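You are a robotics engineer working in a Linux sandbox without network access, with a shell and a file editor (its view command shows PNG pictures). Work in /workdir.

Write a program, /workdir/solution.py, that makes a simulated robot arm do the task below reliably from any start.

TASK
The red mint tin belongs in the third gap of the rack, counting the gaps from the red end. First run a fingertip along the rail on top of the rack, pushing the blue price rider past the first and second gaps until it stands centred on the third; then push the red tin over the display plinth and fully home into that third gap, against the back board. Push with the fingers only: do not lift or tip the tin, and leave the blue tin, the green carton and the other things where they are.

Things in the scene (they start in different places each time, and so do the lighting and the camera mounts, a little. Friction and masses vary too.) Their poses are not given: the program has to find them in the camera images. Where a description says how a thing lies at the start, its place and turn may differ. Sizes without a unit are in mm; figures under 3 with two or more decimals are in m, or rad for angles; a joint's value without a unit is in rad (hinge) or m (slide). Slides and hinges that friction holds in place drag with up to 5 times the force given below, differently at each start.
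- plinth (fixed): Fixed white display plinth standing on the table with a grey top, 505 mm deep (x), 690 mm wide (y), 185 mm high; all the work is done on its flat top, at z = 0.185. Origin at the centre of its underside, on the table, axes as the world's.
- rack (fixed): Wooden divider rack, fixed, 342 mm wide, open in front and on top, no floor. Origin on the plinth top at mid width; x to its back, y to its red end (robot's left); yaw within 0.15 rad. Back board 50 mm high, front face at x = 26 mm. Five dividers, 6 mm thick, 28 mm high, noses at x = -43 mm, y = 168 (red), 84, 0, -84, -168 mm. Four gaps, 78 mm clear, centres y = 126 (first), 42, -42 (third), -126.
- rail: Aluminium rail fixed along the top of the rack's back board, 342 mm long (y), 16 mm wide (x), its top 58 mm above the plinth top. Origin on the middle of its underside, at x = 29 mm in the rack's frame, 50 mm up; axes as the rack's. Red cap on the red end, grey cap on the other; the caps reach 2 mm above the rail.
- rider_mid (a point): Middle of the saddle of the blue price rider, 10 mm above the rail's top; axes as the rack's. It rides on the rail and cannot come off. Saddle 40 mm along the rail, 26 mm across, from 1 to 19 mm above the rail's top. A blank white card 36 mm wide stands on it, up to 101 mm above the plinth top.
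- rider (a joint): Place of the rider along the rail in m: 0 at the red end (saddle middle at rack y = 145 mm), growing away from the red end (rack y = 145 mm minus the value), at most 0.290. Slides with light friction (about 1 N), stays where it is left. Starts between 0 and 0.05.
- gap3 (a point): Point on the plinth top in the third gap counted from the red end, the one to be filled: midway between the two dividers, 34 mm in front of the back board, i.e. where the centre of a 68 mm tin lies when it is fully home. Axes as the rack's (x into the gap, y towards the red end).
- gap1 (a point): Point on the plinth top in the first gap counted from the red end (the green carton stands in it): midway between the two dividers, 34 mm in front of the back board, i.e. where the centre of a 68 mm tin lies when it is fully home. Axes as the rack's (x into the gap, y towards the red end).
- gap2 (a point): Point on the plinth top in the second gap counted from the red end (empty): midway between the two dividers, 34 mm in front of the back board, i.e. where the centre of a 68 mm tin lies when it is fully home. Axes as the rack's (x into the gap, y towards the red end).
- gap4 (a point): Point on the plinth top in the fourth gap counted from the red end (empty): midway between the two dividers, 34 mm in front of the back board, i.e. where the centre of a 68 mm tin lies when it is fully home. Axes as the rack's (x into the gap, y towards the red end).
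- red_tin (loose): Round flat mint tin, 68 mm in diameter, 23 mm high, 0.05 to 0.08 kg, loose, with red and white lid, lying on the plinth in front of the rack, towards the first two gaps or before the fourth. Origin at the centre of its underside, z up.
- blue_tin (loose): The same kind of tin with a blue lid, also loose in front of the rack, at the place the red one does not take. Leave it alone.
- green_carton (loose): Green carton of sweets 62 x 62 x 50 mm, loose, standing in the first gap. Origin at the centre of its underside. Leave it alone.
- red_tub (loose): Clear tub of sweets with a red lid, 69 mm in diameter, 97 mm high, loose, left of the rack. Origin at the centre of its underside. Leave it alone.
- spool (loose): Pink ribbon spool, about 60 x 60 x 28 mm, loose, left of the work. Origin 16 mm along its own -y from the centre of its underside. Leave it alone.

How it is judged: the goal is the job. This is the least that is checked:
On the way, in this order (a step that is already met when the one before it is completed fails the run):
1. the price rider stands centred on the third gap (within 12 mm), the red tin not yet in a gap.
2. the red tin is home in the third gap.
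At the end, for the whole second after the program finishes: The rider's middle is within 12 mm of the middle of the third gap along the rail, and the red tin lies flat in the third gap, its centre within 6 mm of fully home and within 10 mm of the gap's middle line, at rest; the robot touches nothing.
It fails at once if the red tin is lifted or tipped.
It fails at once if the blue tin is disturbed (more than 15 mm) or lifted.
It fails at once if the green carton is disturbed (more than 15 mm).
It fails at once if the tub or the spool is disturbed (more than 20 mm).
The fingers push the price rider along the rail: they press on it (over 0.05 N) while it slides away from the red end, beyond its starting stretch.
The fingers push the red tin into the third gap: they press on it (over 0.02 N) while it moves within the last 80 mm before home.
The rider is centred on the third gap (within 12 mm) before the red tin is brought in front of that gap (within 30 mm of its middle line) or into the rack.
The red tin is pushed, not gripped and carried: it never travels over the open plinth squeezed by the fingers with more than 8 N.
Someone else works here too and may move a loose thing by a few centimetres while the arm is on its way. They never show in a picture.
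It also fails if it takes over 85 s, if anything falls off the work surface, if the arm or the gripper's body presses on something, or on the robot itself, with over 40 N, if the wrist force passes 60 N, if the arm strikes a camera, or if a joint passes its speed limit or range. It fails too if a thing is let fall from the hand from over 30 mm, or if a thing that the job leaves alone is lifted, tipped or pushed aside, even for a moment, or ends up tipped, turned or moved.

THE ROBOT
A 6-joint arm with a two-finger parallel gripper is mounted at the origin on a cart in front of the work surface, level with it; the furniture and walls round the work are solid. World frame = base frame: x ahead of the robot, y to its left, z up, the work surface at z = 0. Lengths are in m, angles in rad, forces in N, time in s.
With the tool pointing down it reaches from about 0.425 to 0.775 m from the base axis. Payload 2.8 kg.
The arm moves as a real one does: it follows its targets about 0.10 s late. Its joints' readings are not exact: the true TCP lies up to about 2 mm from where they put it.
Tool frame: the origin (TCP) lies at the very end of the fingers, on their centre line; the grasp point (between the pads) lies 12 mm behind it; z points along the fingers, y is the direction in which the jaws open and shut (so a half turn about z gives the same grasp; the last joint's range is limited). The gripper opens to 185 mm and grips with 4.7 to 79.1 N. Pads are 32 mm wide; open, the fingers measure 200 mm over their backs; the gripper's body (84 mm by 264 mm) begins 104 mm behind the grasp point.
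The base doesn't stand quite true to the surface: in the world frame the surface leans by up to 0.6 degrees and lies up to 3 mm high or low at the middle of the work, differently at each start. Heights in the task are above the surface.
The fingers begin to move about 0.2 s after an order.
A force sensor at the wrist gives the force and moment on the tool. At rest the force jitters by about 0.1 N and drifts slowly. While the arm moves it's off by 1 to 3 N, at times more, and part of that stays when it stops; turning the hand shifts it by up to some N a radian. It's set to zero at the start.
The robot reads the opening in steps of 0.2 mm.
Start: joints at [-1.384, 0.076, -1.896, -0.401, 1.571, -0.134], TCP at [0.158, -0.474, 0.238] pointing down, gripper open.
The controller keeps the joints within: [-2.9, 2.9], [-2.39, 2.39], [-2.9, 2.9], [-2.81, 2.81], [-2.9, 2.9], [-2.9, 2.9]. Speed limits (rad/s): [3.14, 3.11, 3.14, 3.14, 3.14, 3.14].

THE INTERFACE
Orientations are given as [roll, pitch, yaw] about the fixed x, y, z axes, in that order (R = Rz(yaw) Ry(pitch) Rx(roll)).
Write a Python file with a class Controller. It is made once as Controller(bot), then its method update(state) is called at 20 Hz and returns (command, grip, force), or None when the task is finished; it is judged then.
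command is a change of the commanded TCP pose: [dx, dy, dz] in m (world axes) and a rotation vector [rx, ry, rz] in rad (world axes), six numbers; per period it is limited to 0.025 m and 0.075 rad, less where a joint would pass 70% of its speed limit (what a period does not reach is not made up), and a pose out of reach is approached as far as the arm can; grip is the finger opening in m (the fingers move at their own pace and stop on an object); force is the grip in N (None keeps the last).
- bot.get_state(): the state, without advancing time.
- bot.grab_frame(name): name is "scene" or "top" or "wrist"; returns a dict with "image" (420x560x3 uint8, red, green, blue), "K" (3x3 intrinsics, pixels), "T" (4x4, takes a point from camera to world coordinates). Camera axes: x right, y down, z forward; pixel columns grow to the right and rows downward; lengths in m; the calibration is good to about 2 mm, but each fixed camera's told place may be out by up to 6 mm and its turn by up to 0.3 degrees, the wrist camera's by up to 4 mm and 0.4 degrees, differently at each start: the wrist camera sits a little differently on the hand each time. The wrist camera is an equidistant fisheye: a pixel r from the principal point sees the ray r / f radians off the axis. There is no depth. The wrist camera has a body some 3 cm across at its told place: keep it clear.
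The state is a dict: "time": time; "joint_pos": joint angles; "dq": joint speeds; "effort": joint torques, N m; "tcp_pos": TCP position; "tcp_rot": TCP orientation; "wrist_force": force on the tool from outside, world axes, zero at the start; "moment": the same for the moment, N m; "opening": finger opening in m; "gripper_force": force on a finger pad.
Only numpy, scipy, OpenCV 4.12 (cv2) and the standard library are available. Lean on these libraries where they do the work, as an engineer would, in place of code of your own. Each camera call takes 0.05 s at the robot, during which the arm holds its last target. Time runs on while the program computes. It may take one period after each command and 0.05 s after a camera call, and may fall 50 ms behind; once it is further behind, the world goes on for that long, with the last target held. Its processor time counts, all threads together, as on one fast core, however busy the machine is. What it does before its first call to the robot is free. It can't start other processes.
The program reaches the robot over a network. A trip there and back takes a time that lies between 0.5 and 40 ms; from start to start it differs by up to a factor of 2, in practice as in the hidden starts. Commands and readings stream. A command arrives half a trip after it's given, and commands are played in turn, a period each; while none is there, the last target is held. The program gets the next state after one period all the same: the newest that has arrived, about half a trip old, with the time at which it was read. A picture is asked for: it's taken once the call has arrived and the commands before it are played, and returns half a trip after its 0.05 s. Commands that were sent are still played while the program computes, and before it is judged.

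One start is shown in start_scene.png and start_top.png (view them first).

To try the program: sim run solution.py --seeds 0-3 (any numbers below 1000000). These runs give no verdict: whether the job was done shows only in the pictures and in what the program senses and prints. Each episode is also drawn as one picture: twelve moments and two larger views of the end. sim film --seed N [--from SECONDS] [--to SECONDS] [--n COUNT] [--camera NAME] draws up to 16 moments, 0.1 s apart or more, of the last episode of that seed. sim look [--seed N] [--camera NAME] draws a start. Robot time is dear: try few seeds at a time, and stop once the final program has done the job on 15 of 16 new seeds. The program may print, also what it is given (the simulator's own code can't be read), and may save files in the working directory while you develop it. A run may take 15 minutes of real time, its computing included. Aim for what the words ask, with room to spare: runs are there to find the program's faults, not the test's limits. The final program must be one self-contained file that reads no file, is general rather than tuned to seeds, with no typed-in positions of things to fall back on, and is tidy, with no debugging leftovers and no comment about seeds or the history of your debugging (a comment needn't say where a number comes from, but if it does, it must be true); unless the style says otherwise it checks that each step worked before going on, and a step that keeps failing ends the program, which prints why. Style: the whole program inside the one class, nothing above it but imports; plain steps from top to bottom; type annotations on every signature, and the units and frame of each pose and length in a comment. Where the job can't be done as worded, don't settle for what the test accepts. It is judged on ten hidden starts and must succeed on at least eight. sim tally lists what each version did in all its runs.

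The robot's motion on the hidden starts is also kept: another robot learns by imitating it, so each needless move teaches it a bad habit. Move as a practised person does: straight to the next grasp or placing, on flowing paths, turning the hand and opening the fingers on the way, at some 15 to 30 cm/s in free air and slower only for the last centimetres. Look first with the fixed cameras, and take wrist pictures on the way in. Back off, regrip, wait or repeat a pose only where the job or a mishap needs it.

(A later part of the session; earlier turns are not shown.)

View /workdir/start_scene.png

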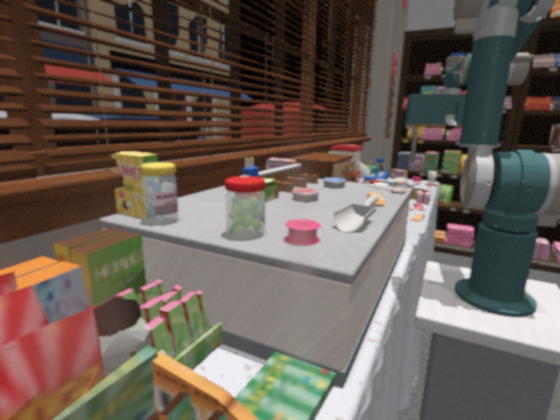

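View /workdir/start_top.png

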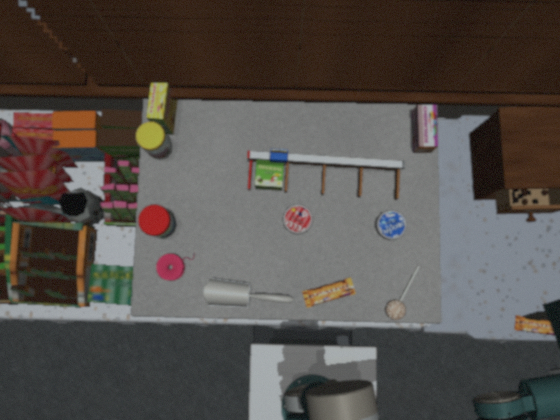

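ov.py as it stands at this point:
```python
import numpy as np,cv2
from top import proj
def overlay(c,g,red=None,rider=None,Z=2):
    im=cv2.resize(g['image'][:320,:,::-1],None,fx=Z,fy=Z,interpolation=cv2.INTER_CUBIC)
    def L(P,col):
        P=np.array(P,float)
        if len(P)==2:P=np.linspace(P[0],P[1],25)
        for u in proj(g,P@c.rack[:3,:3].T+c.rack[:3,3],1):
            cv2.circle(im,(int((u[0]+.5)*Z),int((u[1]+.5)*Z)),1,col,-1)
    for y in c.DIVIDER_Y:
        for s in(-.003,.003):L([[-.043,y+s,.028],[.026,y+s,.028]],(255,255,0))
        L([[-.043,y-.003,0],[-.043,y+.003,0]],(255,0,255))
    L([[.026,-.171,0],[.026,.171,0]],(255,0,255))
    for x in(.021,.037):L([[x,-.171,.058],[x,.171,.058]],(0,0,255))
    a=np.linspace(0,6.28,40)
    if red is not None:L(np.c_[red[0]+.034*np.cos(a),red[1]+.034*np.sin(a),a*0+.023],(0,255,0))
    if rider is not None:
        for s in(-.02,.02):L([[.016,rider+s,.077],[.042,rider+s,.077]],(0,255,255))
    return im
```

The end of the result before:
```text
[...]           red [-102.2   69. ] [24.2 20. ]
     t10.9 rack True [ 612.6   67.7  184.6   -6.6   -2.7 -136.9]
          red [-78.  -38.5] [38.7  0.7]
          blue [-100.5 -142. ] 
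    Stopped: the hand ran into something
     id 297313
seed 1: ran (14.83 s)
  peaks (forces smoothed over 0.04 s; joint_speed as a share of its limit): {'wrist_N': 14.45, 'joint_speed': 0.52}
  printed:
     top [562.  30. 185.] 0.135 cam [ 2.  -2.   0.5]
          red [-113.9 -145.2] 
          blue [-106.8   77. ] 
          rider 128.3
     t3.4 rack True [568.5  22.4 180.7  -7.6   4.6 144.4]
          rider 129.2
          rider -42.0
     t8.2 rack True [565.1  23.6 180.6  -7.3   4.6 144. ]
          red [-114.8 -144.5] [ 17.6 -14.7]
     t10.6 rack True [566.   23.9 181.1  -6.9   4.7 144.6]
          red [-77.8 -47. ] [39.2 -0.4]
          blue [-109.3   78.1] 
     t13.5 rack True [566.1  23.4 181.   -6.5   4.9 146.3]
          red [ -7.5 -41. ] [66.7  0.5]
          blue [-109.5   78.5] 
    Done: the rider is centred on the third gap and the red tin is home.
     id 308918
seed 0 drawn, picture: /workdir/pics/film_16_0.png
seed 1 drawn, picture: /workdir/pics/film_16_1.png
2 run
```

```bash
cd /workdir; cat > an.py <<'E'
import pickle,sys,numpy as np,cv2
from scipy.spatial.transform import Rotation as Ro
from solution import Controller as C
from ov import overlay
np.set_printoptions(precision=1,suppress=True,linewidth=200)
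L,F,rack=pickle.load(open('d/r%s.pkl'%sys.argv[1],'rb'))
t0,t1=map(float,sys.argv[2:4]);pp=None
for st,cmd in L:
    p=(st['tcp_pos']-rack[:3,3])@rack[:3,:3];c=(cmd[:3]-rack[:3,3])@rack[:3,:3]
    if pp is not None and t0<=st['time']<=t1: print('%.2f'%st['time'],p*1000,c*1000,'yaw %.2f v %.0f'%(st['tcp_rot'][2],1000*np.linalg.norm(p-pp[0])/max(st['time']-pp[1],1e-3)),st['wrist_force']@rack[:3,:3],'%.1f %.1f'%(st['opening']*1000,st['gripper_force']))
    pp=p,st['time']
ims=[]
class c:DIVIDER_Y=C.DIVIDER_Y
for f in F[2:]:
    c.rack=f['rack'];ims.append(overlay(c,f,f.get('red'),f.get('rider')))
while len(ims)%2:ims.append(ims[0]*0)
cv2.imwrite('m.png',cv2.resize(np.vstack([np.hstack(ims[i:i+2]) for i in range(0,len(ims),2)]),None,fx=.7,fy=.7,interpolation=cv2.INTER_AREA))
E
python3 an.py 297313 11.5 15;python3 an.py 308918 0 15
```

View /workdir/m.png

View /workdir/pics/film_16_1.png

```text
11.53 [-84.  -42.9  10.1] [-74.8 -42.4   9.2] yaw -0.14 v 61 [-2.1 -1.3 -0.8] 43.9 0.1
11.57 [-81.1 -42.8  10.1] [-72.1 -42.3   9.2] yaw -0.14 v 59 [-1.9 -0.9  0.1] 43.9 0.1
11.62 [-78.1 -42.7  10. ] [-69.4 -42.3   9.1] yaw -0.14 v 58 [-2.2 -1.4  0.7] 43.9 0.1
11.68 [-75.3 -42.7  10. ] [-66.7 -42.2   9.1] yaw -0.14 v 57 [-2.  -1.6  0.8] 43.9 0.1
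11.72 [-72.5 -42.6  10. ] [-64.1 -42.2   9.1] yaw -0.14 v 56 [-1.8 -1.5  1.2] 43.9 0.1
11.78 [-69.7 -42.6   9.9] [-61.6 -42.1   9.1] yaw -0.14 v 55 [-2.1 -1.5  0.8] 43.9 0.2
11.82 [-67.  -42.6   9.9] [-59.4 -42.1   9. ] yaw -0.14 v 55 [-2.8 -1.4  0.8] 43.9 0.2
11.88 [-64.3 -42.6   9.9] [-57.5 -42.    9. ] yaw -0.14 v 53 [-2.5 -1.7  0.1] 43.9 0.2
11.93 [-61.8 -42.5   9.8] [-56.1 -42.    9. ] yaw -0.14 v 51 [-1.3 -1.5  0.7] 43.9 0.2
11.97 [-59.5 -42.5   9.8] [-55. -42.   9.] yaw -0.14 v 45 [-1.4 -1.4  0.1] 43.9 0.2
12.03 [-57.6 -42.5   9.8] [-54.2 -42.    9. ] yaw -0.14 v 38 [-1.7 -1.4  0.1] 43.9 0.2
12.07 [-56.1 -42.5   9.7] [-53.6 -42.    9. ] yaw -0.14 v 30 [-1.6 -0.6  0.2] 43.9 0.2
12.12 [-55.  -42.5   9.7] [-53. -42.   9.] yaw -0.14 v 22 [-1.5 -1.1  0.4] 43.9 0.2
12.18 [-54.1 -42.5   9.7] [-52.3 -42.    9. ] yaw -0.14 v 16 [-1.8 -1.   0.1] 43.9 0.2
12.22 [-53.5 -42.5   9.7] [-51.7 -42.    9. ] yaw -0.14 v 13 [-2.2 -0.8  0.4] 43.9 0.2
12.28 [-52.9 -42.5   9.8] [-51.1 -42.    9. ] yaw -0.14 v 12 [-2.2 -0.7 -0. ] 43.9 0.1
12.32 [-52.4 -42.5   9.8] [-50.5 -42.    9. ] yaw -0.14 v 11 [-2.1 -0.6  0. ] 43.9 0.1
12.38 [-51.8 -42.5   9.8] [-49.9 -42.    9. ] yaw -0.14 v 12 [-2.2 -0.7 -0.4] 43.9 0.1
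12.43 [-51.1 -42.5   9.8] [-49.3 -42.    9. ] yaw -0.14 v 12 [-2.2 -0.5 -0.3] 43.9 0.1
12.47 [-50.5 -42.5   9.8] [-48.7 -42.    9. ] yaw -0.14 v 12 [-2.4 -0.6  0.2] 43.9 0.1
12.53 [-49.9 -42.5   9.8] [-48.1 -42.    9. ] yaw -0.14 v 13 [-2.1 -0.4 -0.1] 43.9 0.1
12.57 [-49.3 -42.5   9.8] [-47.5 -42.    9. ] yaw -0.14 v 12 [-1.9 -0.5 -0. ] 43.9 0.1
12.62 [-48.6 -42.5   9.8] [-46.9 -42.    9. ] yaw -0.14 v 13 [-2.  -0.8  0. ] 43.9 0.1
12.68 [-48.  -42.5   9.8] [-46.3 -42.    9. ] yaw -0.14 v 12 [-2.1 -1.  -0.2] 43.9 0.1
12.72 [-47.4 -42.5   9.8] [-45.7 -42.    9. ] yaw -0.14 v 12 [-2.  -0.9  0.1] 43.9 0.1
12.78 [-46.8 -42.5   9.8] [-45. -42.   9.] yaw -0.14 v 12 [-2.1 -0.8 -0.3] 43.9 0.1
12.82 [-46.3 -42.5   9.7] [-44.4 -42.    9. ] yaw -0.14 v 11 [-4.6 -0.9  0.9] 43.9 1.2
12.88 [-46.  -42.4   9.5] [-44.6 -42.    9.1] yaw -0.14 v 7 [-11.3  -1.1   6. ] 43.9 3.7
12.93 [-45.7 -42.4   9.5] [-44.6 -42.    9.1] yaw -0.14 v 5 [-18.4  -1.9  10.9] 43.9 6.7
0.17 [-476.9 -432.9   51.5] [-476.1 -431.9   52.1] yaw -1.25 v 0 [ 0.   0.1 -0. ] 184.6 0.0
0.22 [-476.9 -432.9   51.5] [-474.5 -429.6   53.1] yaw -1.25 v 0 [0.  0.  0.1] 184.6 0.0
0.27 [-476.9 -432.9   51.6] [-471.5 -425.5   55. ] yaw -1.25 v 1 [ 0.  -0.1 -0.7] 184.6 0.0
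0.32 [-476.6 -432.7   52.4] [-466.9 -419.4   57.8] yaw -1.25 v 19 [-0.9 -0.9  0.3] 184.6 0.0
0.37 [-475.1 -431.1   54. ] [-461.1 -411.4   61.4] yaw -1.24 v 54 [-1.5 -2.  -0.1] 181.5 0.0
0.42 [-472.1 -427.    55.9] [-454.2 -401.9   65.4] yaw -1.23 v 109 [-1.  -1.2  0.2] 174.4 0.0
0.47 [-467.7 -420.6   58.6] [-446.8 -391.7   69.5] yaw -1.22 v 163 [-0.8 -0.4 -0. ] 165.8 0.0
0.52 [-462.1 -412.7   62.1] [-439.3 -381.2   73.5] yaw -1.20 v 206 [-1.2  0.6  0.7] 156.6 0.0
0.57 [-455.4 -403.6   66.2] [-431.8 -370.7   77.3] yaw -1.18 v 240 [1.  0.9 1.6] 147.3 0.0
0.62 [-448.  -393.7   70.6] [-424.3 -360.    80.9] yaw -1.16 v 263 [-1.3  1.3 -0.6] 138.0 0.0
0.67 [-440.5 -383.4   74.9] [-416.8 -349.4   84.3] yaw -1.13 v 271 [-1.   0.3 -1.4] 128.5 0.0
0.72 [-432.8 -372.8   79. ] [-409.4 -338.6   87.4] yaw -1.11 v 273 [ 1.  -0.1 -1.8] 119.1 0.0
0.77 [-425.2 -362.2   82.7] [-402.  -327.9   90.5] yaw -1.08 v 272 [ 0.5  1.1 -0.8] 109.8 0.0
0.82 [-417.7 -351.5   86.2] [-394.5 -317.1   93.3] yaw -1.06 v 271 [-0.2  0.6 -0.6] 100.3 0.0
0.87 [-410.2 -340.8   89.4] [-387.1 -306.4   96. ] yaw -1.03 v 270 [-0.2  0.6 -1. ] 91.0 0.0
0.92 [-402.7 -330.    92.4] [-379.8 -295.6   98.6] yaw -1.00 v 269 [-0.8  0.6 -0.8] 81.4 0.0
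0.97 [-395.2 -319.2   95.3] [-372.4 -284.8  101.1] yaw -0.98 v 268 [ 1.5  0.5 -0.4] 72.1 0.0
1.02 [-387.8 -308.5   98.1] [-365.1 -274.   103.4] yaw -0.95 v 267 [ 0.2 -0.7  1. ] 62.8 0.0
1.07 [-380.4 -297.7  100.7] [-357.8 -263.2  105.6] yaw -0.93 v 267 [-1.6  0.3  0.5] 53.3 0.0
1.12 [-373.  -286.9  103.1] [-350.5 -252.5  107.6] yaw -0.90 v 266 [-1.2 -0.1 -0.4] 43.9 0.0
1.17 [-365.7 -276.2  105.5] [-343.2 -241.8  109.6] yaw -0.87 v 265 [-1.8 -0.3 -2. ] 34.6 0.0
1.22 [-358.3 -265.4  107.7] [-336.  -231.1  111.5] yaw -0.85 v 264 [ 0.2  0.8 -0.4] 25.1 0.0
1.27 [-351.  -254.7  109.8] [-328.8 -220.4  113.2] yaw -0.82 v 263 [1.1 1.4 0.7] 15.7 0.0
1.32 [-343.7 -243.9  111.8] [-321.6 -209.7  114.9] yaw -0.79 v 263 [0.4 0.3 1.8] 6.6 0.0
1.37 [-336.4 -233.2  113.7] [-314.4 -199.1  116.5] yaw -0.77 v 261 [1.7 1.2 1.6] 2.4 0.0
1.42 [-329.2 -222.6  115.5] [-307.3 -188.6  118. ] yaw -0.74 v 260 [1.6 0.2 0.1] 0.7 0.0
1.47 [-321.9 -212.   117.2] [-300.2 -178.1  119.4] yaw -0.72 v 259 [ 1.2  1.9 -1.2] 0.5 0.0
1.52 [-314.7 -201.4  118.8] [-293.1 -167.6  120.7] yaw -0.69 v 258 [ 0.4 -0.4  0.8] 0.5 0.0
1.57 [-307.5 -190.8  120.3] [-286.  -157.2  122. ] yaw -0.67 v 258 [ 0.1  1.6 -0.4] 0.5 0.0
1.62 [-300.3 -180.2  121.7] [-279.  -146.8  123.2] yaw -0.64 v 258 [-0.8  3.  -1.6] 0.5 0.0
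1.67 [-293.1 -169.6  123.1] [-272.  -136.5  124.3] yaw -0.62 v 258 [-1.4  2.9  0.4] 0.5 0.0
1.72 [-286.  -158.9  124.1] [-265.  -126.3  125.3] yaw -0.59 v 259 [-0.6  0.3 -0.1] 0.5 0.0
1.77 [-279.2 -147.9  124.6] [-258.  -116.1  126.3] yaw -0.57 v 259 [-0.9  1.8  1. ] 0.5 0.0
1.82 [-272.3 -136.9  125.1] [-251.1 -106.   127.2] yaw -0.54 v 258 [1.1 2.4 1. ] 0.5 0.0
1.87 [-265.4 -126.5  126. ] [-244.2  -95.9  128.1] yaw -0.52 v 251 [-0.1  1.4  4. ] 0.5 0.0
1.92 [-258.4 -116.4  127.1] [-237.3  -85.9  128.9] yaw -0.49 v 246 [0.8 1.1 1.5] 0.5 0.0
1.97 [-251.5 -106.3  128.1] [-230.4  -76.1  129.6] yaw -0.47 v 246 [0.5 2.4 0.4] 0.5 0.0
2.02 [-244.7  -96.2  129.5] [-223.6  -66.2  130.3] yaw -0.44 v 245 [-0.1  0.9 -0.5] 0.5 0.0
2.07 [-237.9  -86.2  131.1] [-216.8  -56.5  130.9] yaw -0.42 v 244 [0.2 1.8 0.5] 0.5 0.0
2.12 [-231.1  -76.3  132.3] [-210.   -46.9  131.5] yaw -0.39 v 241 [-0.1  2.1 -0.2] 0.5 0.0
2.17 [-224.3  -66.5  133.1] [-203.3  -37.3  132. ] yaw -0.37 v 239 [ 1.8  1.8 -0.6] 0.5 0.0
2.22 [-217.5  -56.8  133.7] [-196.6  -27.9  132.5] yaw -0.35 v 237 [ 1.9  1.3 -1.2] 0.5 0.0
2.27 [-210.8  -47.2  134.2] [-189.9  -18.5  132.9] yaw -0.33 v 235 [2.  0.9 1.5] 0.5 0.0
2.32 [-204.2  -37.6  134.4] [-183.2   -9.2  133.3] yaw -0.30 v 233 [2.2 1.3 1.2] 0.5 0.0
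2.37 [-197.8  -28.   134.3] [-176.6   -0.1  133.7] yaw -0.28 v 230 [1.5 1.7 1.2] 0.5 0.0
2.42 [-191.5  -18.5  134. ] [-169.9    9.   134. ] yaw -0.26 v 228 [ 0.4 -0.2  1.3] 0.5 0.0
2.47 [-185.4   -9.1  133.2] [-163.3   17.9  134.2] yaw -0.24 v 225 [0.6 0.5 0.4] 0.5 0.0
2.52 [-179.3    0.2  132.5] [-156.8   26.7  134.4] yaw -0.21 v 222 [0.  1.9 1.8] 0.5 0.0
2.57 [-173.     9.2  132.3] [-150.2   35.4  134.6] yaw -0.19 v 221 [ 0.6  1.9 -1.2] 0.5 0.0
2.62 [-166.4   18.1  132.6] [-143.7   44.   134.7] yaw -0.17 v 220 [1.3 1.6 2.5] 0.5 0.0
2.67 [-159.9   26.8  133. ] [-137.2   52.4  134.8] yaw -0.15 v 219 [0.6 1.6 2.4] 0.5 0.0
2.72 [-153.3   35.4  133.2] [-130.8   60.7  134.9] yaw -0.13 v 216 [ 0.6 -0.3  1.3] 0.5 0.0
2.77 [-146.9   43.9  133.4] [-124.3   68.9  134.9] yaw -0.11 v 214 [-0.6  1.6  1.3] 0.5 0.0
2.82 [-140.4   52.3  133.5] [-117.9   76.9  134.9] yaw -0.09 v 212 [-0.6  0.8  2.1] 0.5 0.0
2.87 [-134.    60.5  133.5] [-111.5   84.8  134.8] yaw -0.07 v 209 [ 0.8  2.5 -0.1] 0.5 0.0
2.92 [-127.6   68.6  133.5] [-105.1   92.4  134.7] yaw -0.06 v 206 [-0.6  0.8  0.3] 0.5 0.0
2.97 [-121.2   76.6  133.5] [-98.8  99.9 134.6] yaw -0.04 v 204 [-0.9  1.6  0.4] 0.5 0.0
3.02 [-114.8   84.3  133.5] [-92.4 107.3 134.4] yaw -0.02 v 201 [ 0.2  1.1 -0.5] 0.5 0.0
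3.07 [-108.5   92.   133.4] [-86.1 114.4 134.2] yaw -0.00 v 198 [-0.5  1.2 -0.3] 0.5 0.0
3.12 [-102.1   99.4  133.3] [-79.7 121.3 134. ] yaw 0.01 v 196 [1.  0.5 0.7] 0.5 0.0
3.17 [-95.8 106.7 133.1] [-73.4 128.  133.7] yaw 0.03 v 193 [0.2 1.7 0.7] 0.5 0.0
3.22 [-89.5 113.7 132.9] [-67.  134.4 133.4] yaw 0.04 v 190 [ 1.2  1.7 -0.7] 0.5 0.0
3.27 [-83.1 120.6 132.7] [-60.7 140.5 133. ] yaw 0.06 v 186 [ 0.7  2.  -0.8] 0.5 0.0
3.32 [-76.8 127.2 132.5] [-54.3 146.3 132.6] yaw 0.07 v 183 [-0.1  1.6 -0.6] 0.5 0.0
3.37 [-70.5 133.6 132.2] [-47.9 151.7 132.2] yaw 0.08 v 179 [-0.9  1.2 -0.7] 0.5 0.0
3.42 [-64.2 139.6 131.8] [-41.4 156.7 131.7] yaw 0.09 v 176 [1.6 1.5 1.5] 0.5 0.0
3.52 [-52.7 149.7 130.6] [-34.9 160.9 131.1] yaw 0.11 v 141 [-1.1  2.4 -0.7] 0.5 0.0
3.58 [-48.8 152.4 130.8] [-28.1 164.3 130.3] yaw 0.12 v 95 [-1.1  0.8 -1. ] 0.5 0.0
3.62 [-43.5 155.9 131.4] [-21.2 166.7 129.3] yaw 0.12 v 129 [-0.2  1.  -0.8] 0.5 0.0
3.67 [-37.2 159.8 131.4] [-14.1 168.1 127.8] yaw 0.13 v 147 [-0.7  1.9 -0.4] 0.5 0.0
3.73 [-30.4 163.1 130.8] [ -7.  168.8 125.7] yaw 0.13 v 151 [ 1.1  2.4 -0.5] 0.5 0.0
3.77 [-23.5 165.5 129.6] [ -0.1 168.9 122.8] yaw 0.13 v 150 [0.6 2.6 0.5] 0.5 0.0
3.83 [-16.4 167.1 128. ] [  6.4 168.7 119.1] yaw 0.14 v 149 [0.4 1.7 0.2] 0.5 0.0
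3.88 [ -9.3 167.8 126. ] [ 12.3 168.5 114.5] yaw 0.14 v 149 [-0.1  1.7 -0.6] 0.5 0.0
3.92 [ -2.4 168.4 123.3] [ 17.4 168.3 109.1] yaw 0.14 v 148 [-1.1  1.7 -1.1] 0.5 0.0
3.98 [  4.  169.1 119.8] [ 21.7 168.2 103. ] yaw 0.14 v 147 [-0.5  2.3 -0.9] 0.5 0.0
4.03 [  9.8 169.5 115.3] [ 25.1 168.1  96.3] yaw 0.14 v 146 [-0.6  2.4  0.4] 0.5 0.0
4.08 [ 15.  169.5 110. ] [ 27.6 167.9  89.3] yaw 0.14 v 148 [0.6 2.1 0.8] 0.5 0.0
4.12 [ 19.6 169.4 104.4] [ 29.3 167.7  82.6] yaw 0.15 v 145 [ 0.1  1.2 -0.2] 0.5 0.0
4.17 [ 24.3 169.5  99.7] [ 30.4 167.1  76.7] yaw 0.15 v 133 [1.1 1.5 1.3] 0.5 0.0
4.22 [ 27.7 169.4  94.2] [ 31.1 166.1  72.1] yaw 0.15 v 131 [1.3 0.9 0.3] 0.5 0.0
4.28 [ 29.6 169.1  87.6] [ 31.4 164.6  69. ] yaw 0.15 v 137 [1.8 1.7 0.2] 0.5 0.0
4.33 [ 30.4 168.5  81.1] [ 31.5 162.7  67.3] yaw 0.15 v 131 [ 1.   1.5 -0.2] 0.5 0.0
4.38 [ 30.8 167.6  75.9] [ 31.5 160.4  66.6] yaw 0.15 v 107 [1.1 1.5 0.6] 0.5 0.0
4.42 [ 31.  166.2  72.2] [ 31.5 157.5  66.5] yaw 0.15 v 78 [0.3 1.2 0.3] 0.5 0.0
4.47 [ 31.2 164.1  70.1] [ 31.5 154.3  66.5] yaw 0.15 v 60 [ 0.4  2.  -0.1] 0.5 0.0
4.53 [ 31.3 161.4  69.2] [ 31.5 150.6  66.5] yaw 0.15 v 57 [1.5 2.  0.3] 0.5 0.0
4.58 [ 31.6 158.2  68.7] [ 31.5 146.6  66.5] yaw 0.15 v 64 [1.  1.6 1.1] 0.5 0.0
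4.62 [ 31.8 154.8  68. ] [ 31.5 142.3  66.5] yaw 0.15 v 70 [0.9 2.9 2.1] 0.4 0.9
4.67 [ 31.9 151.2  67.3] [ 31.5 137.8  66.5] yaw 0.15 v 73 [0.2 2.8 1.7] 0.4 1.0
4.72 [ 31.9 146.9  66.7] [ 31.5 133.3  66.5] yaw 0.15 v 87 [0.6 3.3 2.7] 0.4 1.0
4.78 [ 31.9 142.3  66.4] [ 31.5 128.8  66.5] yaw 0.15 v 92 [0.6 3.1 2.2] 0.4 1.0
4.83 [ 31.8 137.6  66.4] [ 31.5 124.3  66.5] yaw 0.15 v 94 [1.3 3.9 0.5] 0.4 1.0
4.88 [ 31.7 132.9  66.5] [ 31.5 119.8  66.5] yaw 0.14 v 95 [2.5 3.5 0.3] 0.4 1.0
4.92 [ 31.5 128.2  66.5] [ 31.5 115.3  66.5] yaw 0.14 v 94 [ 1.6  3.7 -1. ] 0.4 0.9
4.97 [ 31.4 123.5  66.5] [ 31.4 110.8  66.6] yaw 0.14 v 93 [1.2 3.  0. ] 0.4 0.9
5.03 [ 31.3 119.   66.5] [ 31.4 106.3  66.6] yaw 0.14 v 91 [ 1.   3.  -0.7] 0.4 0.9
5.08 [ 31.3 114.4  66.6] [ 31.4 101.8  66.6] yaw 0.14 v 91 [ 0.4  4.  -1.2] 0.4 0.9
5.12 [ 31.2 109.9  66.6] [31.4 97.3 66.6] yaw 0.14 v 90 [ 0.8  2.9 -0.8] 0.4 0.9
5.17 [ 31.2 105.5  66.6] [31.4 92.8 66.6] yaw 0.14 v 90 [-0.2  2.9 -0.9] 0.4 0.9
5.22 [ 31.2 101.   66.7] [31.4 88.3 66.6] yaw 0.14 v 90 [ 0.1  4.3 -0.9] 0.4 0.9
5.28 [31.2 96.5 66.8] [31.4 83.7 66.6] yaw 0.14 v 90 [-0.1  3.  -1.4] 0.4 0.9
5.33 [31.2 92.  66.9] [31.4 79.2 66.6] yaw 0.14 v 90 [-1.4  3.3 -0.5] 0.4 0.9
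5.38 [31.3 87.5 67.1] [31.4 74.7 66.6] yaw 0.14 v 90 [-0.9  3.3 -2.2] 0.4 1.0
5.42 [31.3 83.  67.2] [31.4 70.2 66.6] yaw 0.14 v 90 [-0.6  3.2 -2. ] 0.4 1.0
5.47 [31.4 78.5 67.3] [31.4 65.7 66.6] yaw 0.14 v 90 [-0.7  3.5 -0.9] 0.4 1.0
5.53 [31.5 74.  67.5] [31.4 61.2 66.6] yaw 0.14 v 90 [-0.1  3.3 -0.2] 0.4 1.0
5.58 [31.6 69.4 67.6] [31.3 56.7 66.6] yaw 0.14 v 90 [ 0.4  3.6 -1. ] 0.4 1.0
5.62 [31.7 64.9 67.8] [31.3 52.2 66.6] yaw 0.14 v 91 [-1.   4.2 -0.9] 0.4 1.0
5.67 [31.8 60.4 68. ] [31.3 47.7 66.6] yaw 0.14 v 91 [-0.2  3.7 -1.1] 0.4 1.0
5.72 [31.9 55.9 68.1] [31.3 43.2 66.6] yaw 0.14 v 91 [-0.9  3.9 -1.4] 0.4 1.0
5.78 [31.9 51.3 68.2] [31.3 38.7 66.6] yaw 0.14 v 90 [-0.8  4.2 -1.1] 0.4 1.0
5.83 [31.9 46.9 68.1] [31.3 34.2 66.6] yaw 0.14 v 90 [-0.1  3.8  0.2] 0.4 1.0
5.88 [31.7 42.4 68. ] [31.3 29.7 66.6] yaw 0.14 v 89 [1.5 3.4 1.8] 0.4 1.0
5.92 [31.4 38.  67.7] [31.3 25.2 66.6] yaw 0.14 v 89 [0.7 4.1 1. ] 0.4 1.0
5.97 [30.9 33.5 67.1] [31.3 20.7 66.6] yaw 0.14 v 90 [0.2 3.4 1.4] 0.4 1.0
6.03 [30.4 29.1 66.7] [31.3 16.2 66.7] yaw 0.14 v 89 [1.5 3.4 1.8] 0.4 1.0
6.08 [30.1 24.7 66.3] [31.3 11.7 66.7] yaw 0.14 v 89 [1.9 2.6 1.9] 0.4 1.0
6.12 [30.  20.2 66.4] [31.3  7.2 66.7] yaw 0.14 v 90 [ 1.5  4.1 -1.1] 0.4 0.9
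6.17 [29.9 15.7 66.7] [31.2  2.7 66.7] yaw 0.14 v 91 [-0.1  3.5 -1.1] 0.4 0.9
6.22 [30.  11.1 67.3] [31.2 -1.8 66.7] yaw 0.14 v 92 [-0.3  4.6 -0.7] 0.4 0.9
6.28 [30.3  6.6 68. ] [31.2 -5.9 66.7] yaw 0.14 v 92 [-0.4  3.7 -0.3] 0.4 0.9
6.33 [30.6  2.  68.5] [31.2 -9.4 66.7] yaw 0.14 v 92 [-1.2  3.3 -1.4] 0.4 1.0
6.38 [30.7 -2.4 68.6] [ 31.2 -12.1  66.7] yaw 0.14 v 89 [-2.1  4.1 -0.2] 0.4 1.0
6.42 [30.9 -6.5 68.6] [ 31.2 -13.9  66.7] yaw 0.14 v 83 [-0.6  3.7  1.1] 0.4 1.0
6.47 [ 31.1 -10.   68.5] [ 31.2 -14.9  66.7] yaw 0.14 v 71 [-1.1  2.7  0.4] 0.4 1.0
6.53 [ 31.2 -12.8  68.4] [ 31.2 -15.3  66.7] yaw 0.14 v 55 [-1.   2.5  1.4] 0.4 0.9
6.58 [ 31.3 -14.7  68.3] [ 31.2 -15.4  66.7] yaw 0.14 v 37 [-1.5  3.2  2. ] 0.4 0.9
6.62 [ 31.3 -15.7  68.2] [ 31.2 -15.4  66.7] yaw 0.14 v 20 [-0.5  3.   1.6] 0.4 0.9
6.67 [ 31.4 -16.   68.1] [ 31.1 -15.3  66.8] yaw 0.14 v 8 [-0.6  2.9  1.8] 0.4 0.9
6.79 [ 31.4 -16.   68. ] [ 30.6 -14.9  67.1] yaw 0.14 v 2 [0.4 3.  1.6] 0.4 0.7
6.84 [ 31.3 -16.   67.9] [ 29.4 -14.   67.8] yaw 0.14 v 2 [0.7 2.9 1.2] 0.4 0.6
6.89 [ 31.  -16.   67.4] [ 26.9 -12.5  69.1] yaw 0.14 v 12 [0.6 1.6 1. ] 0.4 0.2
6.94 [ 30.1 -15.7  66.1] [ 23.  -10.5  70.7] yaw 0.14 v 32 [0.4 1.9 0.4] 0.5 0.0
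6.99 [ 28.2 -15.2  65. ] [17.7 -8.5 72.5] yaw 0.14 v 45 [ 0.8  0.8 -0.7] 0.5 0.0
7.04 [ 25.3 -14.2  65.3] [11.1 -7.4 74.3] yaw 0.14 v 61 [ 1.4  1.4 -0.7] 0.5 0.0
7.09 [ 21.4 -12.7  66.9] [ 3.6 -7.9 75.9] yaw 0.14 v 89 [ 0.8  1.9 -0.1] 0.5 0.0
7.14 [ 16.4 -11.1  69. ] [ -4.3 -10.6  77.2] yaw 0.14 v 115 [1.  3.3 0.4] 0.5 0.0
7.19 [10.2 -9.8 71.2] [-12.4 -15.7  78.3] yaw 0.15 v 134 [ 0.1  2.6 -0.4] 0.5 0.0
7.24 [ 3.3 -9.2 73.3] [-20.3 -22.7  79.3] yaw 0.17 v 146 [ 0.4  2.8 -0.7] 3.5 0.0
7.29 [ -4.4 -11.7  75.1] [-28.  -31.   80.3] yaw 0.20 v 165 [ 0.3  1.  -0.2] 10.6 0.0
7.34 [-12.2 -16.   76.7] [-35.3 -40.   81.1] yaw 0.23 v 182 [-1.4  2.7  0.5] 19.4 0.0
7.39 [-20.1 -22.5  77.9] [-42.2 -49.2  81.7] yaw 0.28 v 205 [-0.7  1.4  0.1] 28.5 0.0
7.44 [-27.7 -30.6  78.9] [-48.8 -58.3  82.1] yaw 0.33 v 224 [0.4 3.  2.2] 37.3 0.0
7.49 [-35.1 -39.6  79.8] [-55.1 -67.5  82.4] yaw 0.39 v 232 [0.4 0.7 1.7] 41.7 0.0
7.54 [-42.  -48.9  80.5] [-61.1 -76.7  82.6] yaw 0.44 v 233 [-1.7  1.6  1.2] 43.2 0.0
7.59 [-48.7 -58.3  81. ] [-67.  -85.9  82.7] yaw 0.50 v 230 [-1.1  1.6 -0.4] 43.7 0.0
7.64 [-55.  -67.6  81.4] [-72.8 -95.1  82.6] yaw 0.56 v 226 [-1.9  1.8  0.6] 43.9 0.0
7.69 [-61.  -76.8  81.6] [ -78.3 -104.2   82.4] yaw 0.62 v 219 [-0.8 -0.2  0.6] 43.9 0.0
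7.74 [-66.6 -85.4  81.7] [ -83.8 -113.4   82.1] yaw 0.68 v 206 [-1.1  0.4  3. ] 43.9 0.0
7.79 [-72.1 -94.3  81.7] [ -89.1 -122.6   81.7] yaw 0.74 v 209 [-1.9  0.7  2.5] 43.9 0.0
7.84 [ -77.7 -103.6   81.6] [ -94.3 -131.8   81.1] yaw 0.80 v 216 [-1.2  3.9  1.4] 43.9 0.0
7.89 [ -83.1 -112.8   81.8] [ -99.4 -141.    80.3] yaw 0.86 v 213 [-0.2  2.8 -0.7] 43.9 0.0
7.94 [ -88.4 -122.    82.1] [-104.4 -150.1   79.2] yaw 0.92 v 212 [0.7 1.5 2.2] 43.9 0.0
7.99 [ -93.5 -131.2   82.5] [-109.2 -159.3   77.6] yaw 0.98 v 211 [-1.2  3.   2.4] 43.9 0.0
8.04 [ -98.4 -140.5   82.3] [-113.9 -168.1   75.3] yaw 1.04 v 210 [-1.5  3.4 -0.9] 43.9 0.0
8.09 [-103.3 -149.7   81.5] [-118.1 -176.4   72. ] yaw 1.09 v 209 [-0.7  2.9  0.3] 43.9 0.0
8.14 [-108.  -158.8   79.9] [-121.7 -183.6   67.5] yaw 1.15 v 207 [-0.1  1.9  1.6] 43.9 0.0
8.19 [-112.7 -167.4   77.9] [-124.7 -189.3   61.9] yaw 1.21 v 201 [-1.   4.  -1.5] 43.9 0.0
8.31 [-119.5 -182.2   72.4] [-126.9 -193.1   55.8] yaw 1.29 v 147 [-1.8  3.2  0. ] 43.9 0.0
8.36 [-120.8 -185.7   70.3] [-128.7 -195.3   49.7] yaw 1.32 v 87 [-0.9  2.9  0.7] 43.9 0.0
8.41 [-122.3 -190.    66.8] [-130.  -196.1   44.1] yaw 1.35 v 113 [0.8 1.2 2.3] 43.9 0.0
8.46 [-124.3 -193.3   61.4] [-131.1 -196.1   39.2] yaw 1.37 v 134 [-0.1  1.7  0.1] 43.9 0.0
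8.51 [-126.4 -195.3   54.9] [-131.9 -195.8   34.8] yaw 1.38 v 141 [-0.4  1.6 -0.3] 43.9 0.0
8.56 [-128.2 -196.1   48.7] [-132.5 -195.5   30.7] yaw 1.39 v 131 [-1.   2.6 -0.9] 43.9 0.0
8.61 [-129.5 -196.1   43.2] [-132.8 -195.3   26.5] yaw 1.40 v 112 [-0.6  3.1 -1.3] 43.9 0.0
8.66 [-130.3 -196.    38.6] [-132.9 -195.2   22.2] yaw 1.40 v 94 [-1.5  2.7 -0.8] 43.9 0.0
8.71 [-130.8 -195.8   34.6] [-132.8 -195.    18.1] yaw 1.40 v 82 [-0.7  2.1 -0.4] 43.9 0.0
8.76 [-130.9 -195.7   30.6] [-132.7 -194.5   14.6] yaw 1.40 v 80 [0.1 2.1 0. ] 43.9 0.0
8.81 [-131.  -195.6   26.5] [-132.4 -193.6   11.9] yaw 1.40 v 82 [-0.   1.9  0. ] 43.9 0.0
8.86 [-131.1 -195.5   22.4] [-131.9 -192.2   10.1] yaw 1.40 v 82 [-0.8  1.5  0.2] 43.9 0.0
8.91 [-131.3 -195.4   18.6] [-131.4 -190.4    9.1] yaw 1.40 v 76 [-1.5  2.  -1.1] 43.9 0.0
8.96 [-131.8 -195.1   15.2] [-130.8 -188.1    8.7] yaw 1.40 v 70 [-1.2  1.9 -0.4] 43.9 0.0
9.01 [-132.1 -194.    12.5] [-130.4 -185.4    8.7] yaw 1.40 v 58 [-1.3  1.8 -1.4] 43.9 0.0
9.06 [-131.9 -192.2   10.9] [-130.2 -182.2    8.7] yaw 1.40 v 49 [-0.   1.4 -1. ] 43.9 0.0
9.11 [-131.3 -189.8    9.9] [-130.3 -178.6    8.6] yaw 1.39 v 52 [-0.8  1.6  0.1] 43.9 0.0
9.16 [-130.8 -186.9    8.8] [-130.5 -174.6    8.6] yaw 1.39 v 64 [-0.5  2.1  0.1] 43.9 0.0
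9.21 [-130.7 -183.4    7.9] [-130.9 -170.3    8.6] yaw 1.38 v 73 [-0.1  2.   0.6] 43.9 0.0
9.26 [-130.7 -179.6    7.6] [-131.2 -165.9    8.6] yaw 1.37 v 77 [0.  2.1 0.3] 43.9 0.0
9.31 [-130.8 -175.5    7.7] [-131.5 -161.4    8.6] yaw 1.35 v 81 [ 0.   2.1 -0.3] 43.9 0.1
9.36 [-131.  -171.2    7.8] [-131.6 -156.9    8.6] yaw 1.34 v 86 [-0.9  1.2  0. ] 43.9 0.1
9.41 [-131.3 -166.7    7.9] [-131.7 -152.3    8.6] yaw 1.32 v 89 [-0.7  2.8 -1. ] 43.9 0.1
9.46 [-131.5 -162.2    7.9] [-131.6 -147.8    8.6] yaw 1.30 v 91 [-0.9  3.1 -0.9] 43.9 0.1
9.51 [-131.7 -157.7    8. ] [-131.5 -143.3    8.6] yaw 1.28 v 91 [-0.9  2.1 -0.6] 43.9 0.1
9.56 [-131.7 -153.2    8. ] [-131.2 -138.8    8.6] yaw 1.26 v 91 [0.1 3.  0.4] 43.9 0.1
9.61 [-131.7 -148.6    8. ] [-130.9 -134.3    8.6] yaw 1.24 v 91 [-1.1  2.7 -0. ] 43.9 0.1
9.66 [-131.5 -144.1    8. ] [-130.5 -129.8    8.6] yaw 1.22 v 90 [-0.6  1.4 -0.1] 43.9 0.1
9.71 [-131.3 -139.6    8. ] [-130.  -125.3    8.6] yaw 1.20 v 90 [-0.1  2.3  0.9] 43.9 0.1
9.76 [-130.9 -135.1    8.1] [-129.5 -120.8    8.6] yaw 1.18 v 90 [-0.1  1.9  0.9] 43.9 0.1
9.81 [-130.5 -130.6    8.1] [-128.8 -116.3    8.6] yaw 1.16 v 90 [0.5 1.1 1.5] 43.9 0.1
9.86 [-130.1 -126.1    8.1] [-128.1 -111.8    8.6] yaw 1.14 v 90 [0.2 1.6 0.7] 43.9 0.1
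9.91 [-129.5 -121.6    8.1] [-127.3 -107.4    8.6] yaw 1.11 v 90 [-0.3  2.1 -0.1] 43.9 0.1
9.96 [-128.9 -117.1    8.1] [-126.5 -102.9    8.6] yaw 1.08 v 91 [-1.   2.4 -0.1] 43.9 0.1
10.01 [-128.2 -112.7    8.1] [-125.6  -98.5    8.6] yaw 1.06 v 90 [0.  2.3 0.4] 43.9 0.1
10.06 [-127.4 -108.2    8.1] [-124.6  -94.1    8.6] yaw 1.03 v 90 [0.8 2.4 1. ] 43.9 0.1
10.11 [-126.5 -103.8    8.1] [-123.5  -89.7    8.6] yaw 0.99 v 91 [0.3 2.  1. ] 43.9 0.1
10.16 [-125.6  -99.3    8.1] [-122.4  -85.3    8.6] yaw 0.96 v 91 [-0.8  2.1  1.3] 43.9 0.1
10.21 [-124.6  -94.9    8.1] [-121.1  -81.     8.6] yaw 0.92 v 91 [0.1 1.5 1.9] 43.9 0.1
10.26 [-123.6  -90.5    8.1] [-119.8  -76.7    8.6] yaw 0.88 v 90 [0.8 1.2 1.9] 43.9 0.1
10.31 [-122.4  -86.1    8.1] [-118.3  -72.5    8.6] yaw 0.83 v 91 [1.6 0.3 0.6] 43.9 0.1
10.36 [-121.2  -81.8    8.1] [-116.8  -68.4    8.6] yaw 0.78 v 90 [1.  1.4 1.1] 43.9 0.1
10.41 [-119.8  -77.5    8.1] [-115.1  -64.4    8.6] yaw 0.73 v 90 [ 0.1  1.4 -0.3] 43.9 0.1
10.46 [-118.4  -73.2    8.2] [-113.3  -60.6    8.6] yaw 0.68 v 90 [0.5 1.6 0.7] 43.9 0.1
10.51 [-117.1  -69.     8.3] [-111.3  -57.     8.6] yaw 0.62 v 89 [ 1.2  0.1 -0.7] 43.9 0.1
10.56 [-115.9  -64.8    8.4] [-109.2  -53.6    8.6] yaw 0.56 v 87 [-0.1  0.6 -1.5] 43.9 0.1
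10.61 [-114.7  -60.8    8.3] [-106.9  -50.4    8.5] yaw 0.50 v 83 [1.2 1.4 0. ] 43.9 0.1
10.72 [-112.4  -53.7    7.2] [-104.4  -47.6    8.6] yaw 0.40 v 65 [-0.2  1.8 -0.4] 43.9 0.1
10.78 [-111.3  -52.     7.2] [-101.8  -45.2    8.6] yaw 0.37 v 41 [-0.9  2.6  0. ] 43.9 0.1
10.82 [-109.5  -49.7    7.3] [-99.1 -43.5   8.6] yaw 0.32 v 57 [-0.9  3.1  0.5] 43.9 0.1
10.88 [-107.1  -47.3    7.4] [-96.4 -42.4   8.6] yaw 0.27 v 68 [-0.5  1.9  0.5] 43.9 0.1
10.93 [-104.5  -45.1    7.5] [-93.7 -41.8   8.6] yaw 0.23 v 69 [1.  1.9 0.5] 43.9 0.1
10.97 [-101.6  -43.4    7.6] [-91.  -41.5   8.7] yaw 0.20 v 66 [0.9 1.5 0.8] 43.9 0.1
11.03 [-98.7 -42.3   7.8] [-88.3 -41.5   8.7] yaw 0.17 v 62 [-0.8  1.4  0.3] 43.9 0.1
11.07 [-95.8 -41.8   8. ] [-85.6 -41.5   8.7] yaw 0.16 v 60 [-0.7  1.9  1. ] 43.9 0.1
11.12 [-92.7 -41.6   8.4] [-82.9 -41.5   8.8] yaw 0.15 v 63 [ 0.3  2.  -0.5] 43.9 0.1
11.18 [-89.3 -41.8   8.9] [-80.2 -41.5   8.8] yaw 0.15 v 69 [0.1 1.3 0.5] 43.9 0.1
11.22 [-86.2 -41.9   9.2] [-77.6 -41.5   8.8] yaw 0.15 v 63 [0.6 2.2 0.2] 43.9 0.1
11.28 [-83.3 -42.    9.4] [-74.9 -41.5   8.9] yaw 0.14 v 59 [0.8 2.2 0.1] 43.9 0.1
11.32 [-80.4 -42.1   9.5] [-72.2 -41.5   8.9] yaw 0.14 v 57 [ 0.5  2.4 -0.1] 43.9 0.1
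11.38 [-77.7 -42.1   9.5] [-69.5 -41.5   8.9] yaw 0.14 v 55 [0.9 1.7 0.4] 43.9 0.1
11.43 [-74.9 -42.1   9.5] [-66.8 -41.5   9. ] yaw 0.14 v 55 [ 0.6  1.5 -0.9] 43.9 0.1
11.47 [-72.2 -42.1   9.6] [-64.2 -41.5   9. ] yaw 0.14 v 55 [ 0.6  1.2 -0.8] 43.9 0.1
11.53 [-69.5 -42.    9.6] [-61.7 -41.5   9.1] yaw 0.14 v 54 [ 0.4  0.8 -0.6] 43.9 0.1
11.57 [-66.7 -42.    9.7] [-59.5 -41.5   9.1] yaw 0.14 v 54 [ 0.2  1.5 -0. ] 43.9 0.1
11.62 [-64.1 -42.    9.7] [-57.6 -41.5   9.1] yaw 0.14 v 53 [ 0.2  1.2 -0.1] 43.9 0.1
11.68 [-61.6 -42.    9.8] [-56.2 -41.5   9.1] yaw 0.14 v 50 [ 0.2  0.9 -0.4] 43.9 0.1
11.72 [-59.4 -42.    9.8] [-55.1 -41.5   9.1] yaw 0.14 v 45 [0.3 0.8 0.2] 43.9 0.1
11.78 [-57.6 -42.    9.8] [-54.3 -41.5   9.1] yaw 0.14 v 37 [ 0.9  1.6 -0.1] 43.9 0.1
11.82 [-56.1 -42.    9.8] [-53.7 -41.5   9.1] yaw 0.14 v 29 [0.9 1.7 0.1] 43.9 0.1
11.88 [-55.  -42.    9.8] [-53.  -41.5   9.1] yaw 0.14 v 21 [0.2 1.6 0.3] 43.9 0.1
11.93 [-54.3 -42.    9.8] [-52.4 -41.5   9.1] yaw 0.14 v 16 [0.7 1.5 0.2] 43.9 0.1
11.97 [-53.6 -42.    9.9] [-51.8 -41.5   9.1] yaw 0.14 v 13 [0.5 0.9 0.1] 43.9 0.1
12.03 [-53.  -42.    9.9] [-51.2 -41.5   9.1] yaw 0.14 v 12 [ 0.9  1.2 -0.1] 43.9 0.1
12.07 [-52.4 -42.   10. ] [-50.6 -41.5   9.1] yaw 0.14 v 12 [ 0.7  1.6 -0.5] 43.9 0.1
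12.12 [-51.8 -42.   10. ] [-50.  -41.5   9.1] yaw 0.14 v 12 [ 0.8  1.4 -0.4] 43.9 0.1
12.18 [-51.2 -42.   10. ] [-49.4 -41.5   9.1] yaw 0.14 v 12 [ 0.2  1.6 -0. ] 43.9 0.1
12.22 [-50.6 -42.   10. ] [-48.8 -41.5   9.1] yaw 0.14 v 13 [0.4 1.7 0.4] 43.9 0.1
12.28 [-50. -42.  10.] [-48.2 -41.5   9.1] yaw 0.14 v 12 [ 0.5  1.7 -0.2] 43.9 0.1
12.32 [-49.3 -42.   10. ] [-47.6 -41.5   9.1] yaw 0.14 v 12 [ 0.7  1.3 -0.1] 43.9 0.1
12.38 [-48.7 -42.   10. ] [-47.  -41.5   9.1] yaw 0.14 v 12 [ 0.3  1.2 -0.1] 43.9 0.1
12.43 [-48.1 -42.   10. ] [-46.4 -41.5   9.1] yaw 0.14 v 12 [0.3 1.3 0.4] 43.9 0.1
12.47 [-47.5 -42.    9.9] [-45.7 -41.5   9.1] yaw 0.14 v 12 [0.2 1.5 0.1] 43.9 0.1
12.53 [-46.9 -42.    9.9] [-45.1 -41.5   9.1] yaw 0.14 v 12 [0.2 1.5 0.4] 43.9 0.1
12.57 [-46.3 -42.    9.9] [-44.5 -41.5   9.1] yaw 0.14 v 12 [-0.5  1.8  0.8] 43.9 0.6
12.62 [-45.9 -42.    9.8] [-44.7 -41.5   9.2] yaw 0.14 v 9 [-4.7  2.5  3.5] 43.9 2.5
12.68 [-45.6 -42.    9.7] [-45.2 -41.5   9.5] yaw 0.14 v 7 [-10.2   3.8   8.1] 44.1 5.1
12.72 [-45.4 -42.    9.7] [-46.6 -41.5  10.3] yaw 0.15 v 3 [-12.3   3.8   9. ] 44.1 6.2
12.78 [-45.5 -42.    9.7] [-48.9 -41.5  12.1] yaw 0.15 v 1 [-10.4   3.4   8.4] 44.1 5.3
12.82 [-45.6 -41.9   9.6] [-52.  -41.5  15.1] yaw 0.15 v 3 [-5.4  2.4  5.8] 44.1 3.6
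12.88 [-46.2 -41.7  10.1] [-55.8 -41.5  19.4] yaw 0.14 v 16 [ 1.   1.3 -1.8] 44.1 0.3
12.93 [-47.4 -41.3  12.3] [-59.7 -41.5  24.8] yaw 0.14 v 50 [2.6 1.2 0.4] 44.1 0.0
12.97 [-50.1 -40.8  15.6] [-63.4 -41.5  31. ] yaw 0.15 v 86 [1.9 1.7 0.3] 43.9 0.0
13.03 [-54.1 -40.5  20. ] [-66.6 -41.5  37.7] yaw 0.15 v 118 [-0.1  2.  -0.3] 43.9 0.0
13.07 [-58.2 -40.4  25.5] [-69.2 -41.4  44. ] yaw 0.15 v 138 [1.1 2.2 0.8] 43.9 0.0
13.12 [-62.9 -40.   30.7] [-71.3 -41.4  49.6] yaw 0.15 v 141 [0.9 2.8 1. ] 43.9 0.0
13.18 [-67.3 -39.6  35.9] [-72.8 -41.4  53.9] yaw 0.15 v 137 [0.3 3.2 0.4] 43.9 0.0
13.22 [-70.1 -39.6  42. ] [-73.8 -41.4  56.8] yaw 0.15 v 134 [1.4 1.1 0.5] 43.9 0.0
13.28 [-71.8 -39.7  48. ] [-74.3 -41.4  58.3] yaw 0.15 v 124 [1.2 2.2 0.6] 43.9 0.0
13.32 [-72.9 -39.9  52.9] [-74.5 -41.4  59. ] yaw 0.15 v 101 [0.9 2.3 0.5] 43.9 0.0
13.38 [-73.6 -40.1  56.3] [-74.5 -41.4  59.1] yaw 0.15 v 70 [0.6 2.4 1.1] 43.9 0.0
13.43 [-74.1 -40.4  58.3] [-74.5 -41.4  59.1] yaw 0.15 v 40 [0.5 1.2 0.4] 43.9 0.0
13.47 [-74.4 -40.7  59. ] [-74.5 -41.4  59.1] yaw 0.15 v 17 [0.2 1.4 0.6] 43.9 0.0
```

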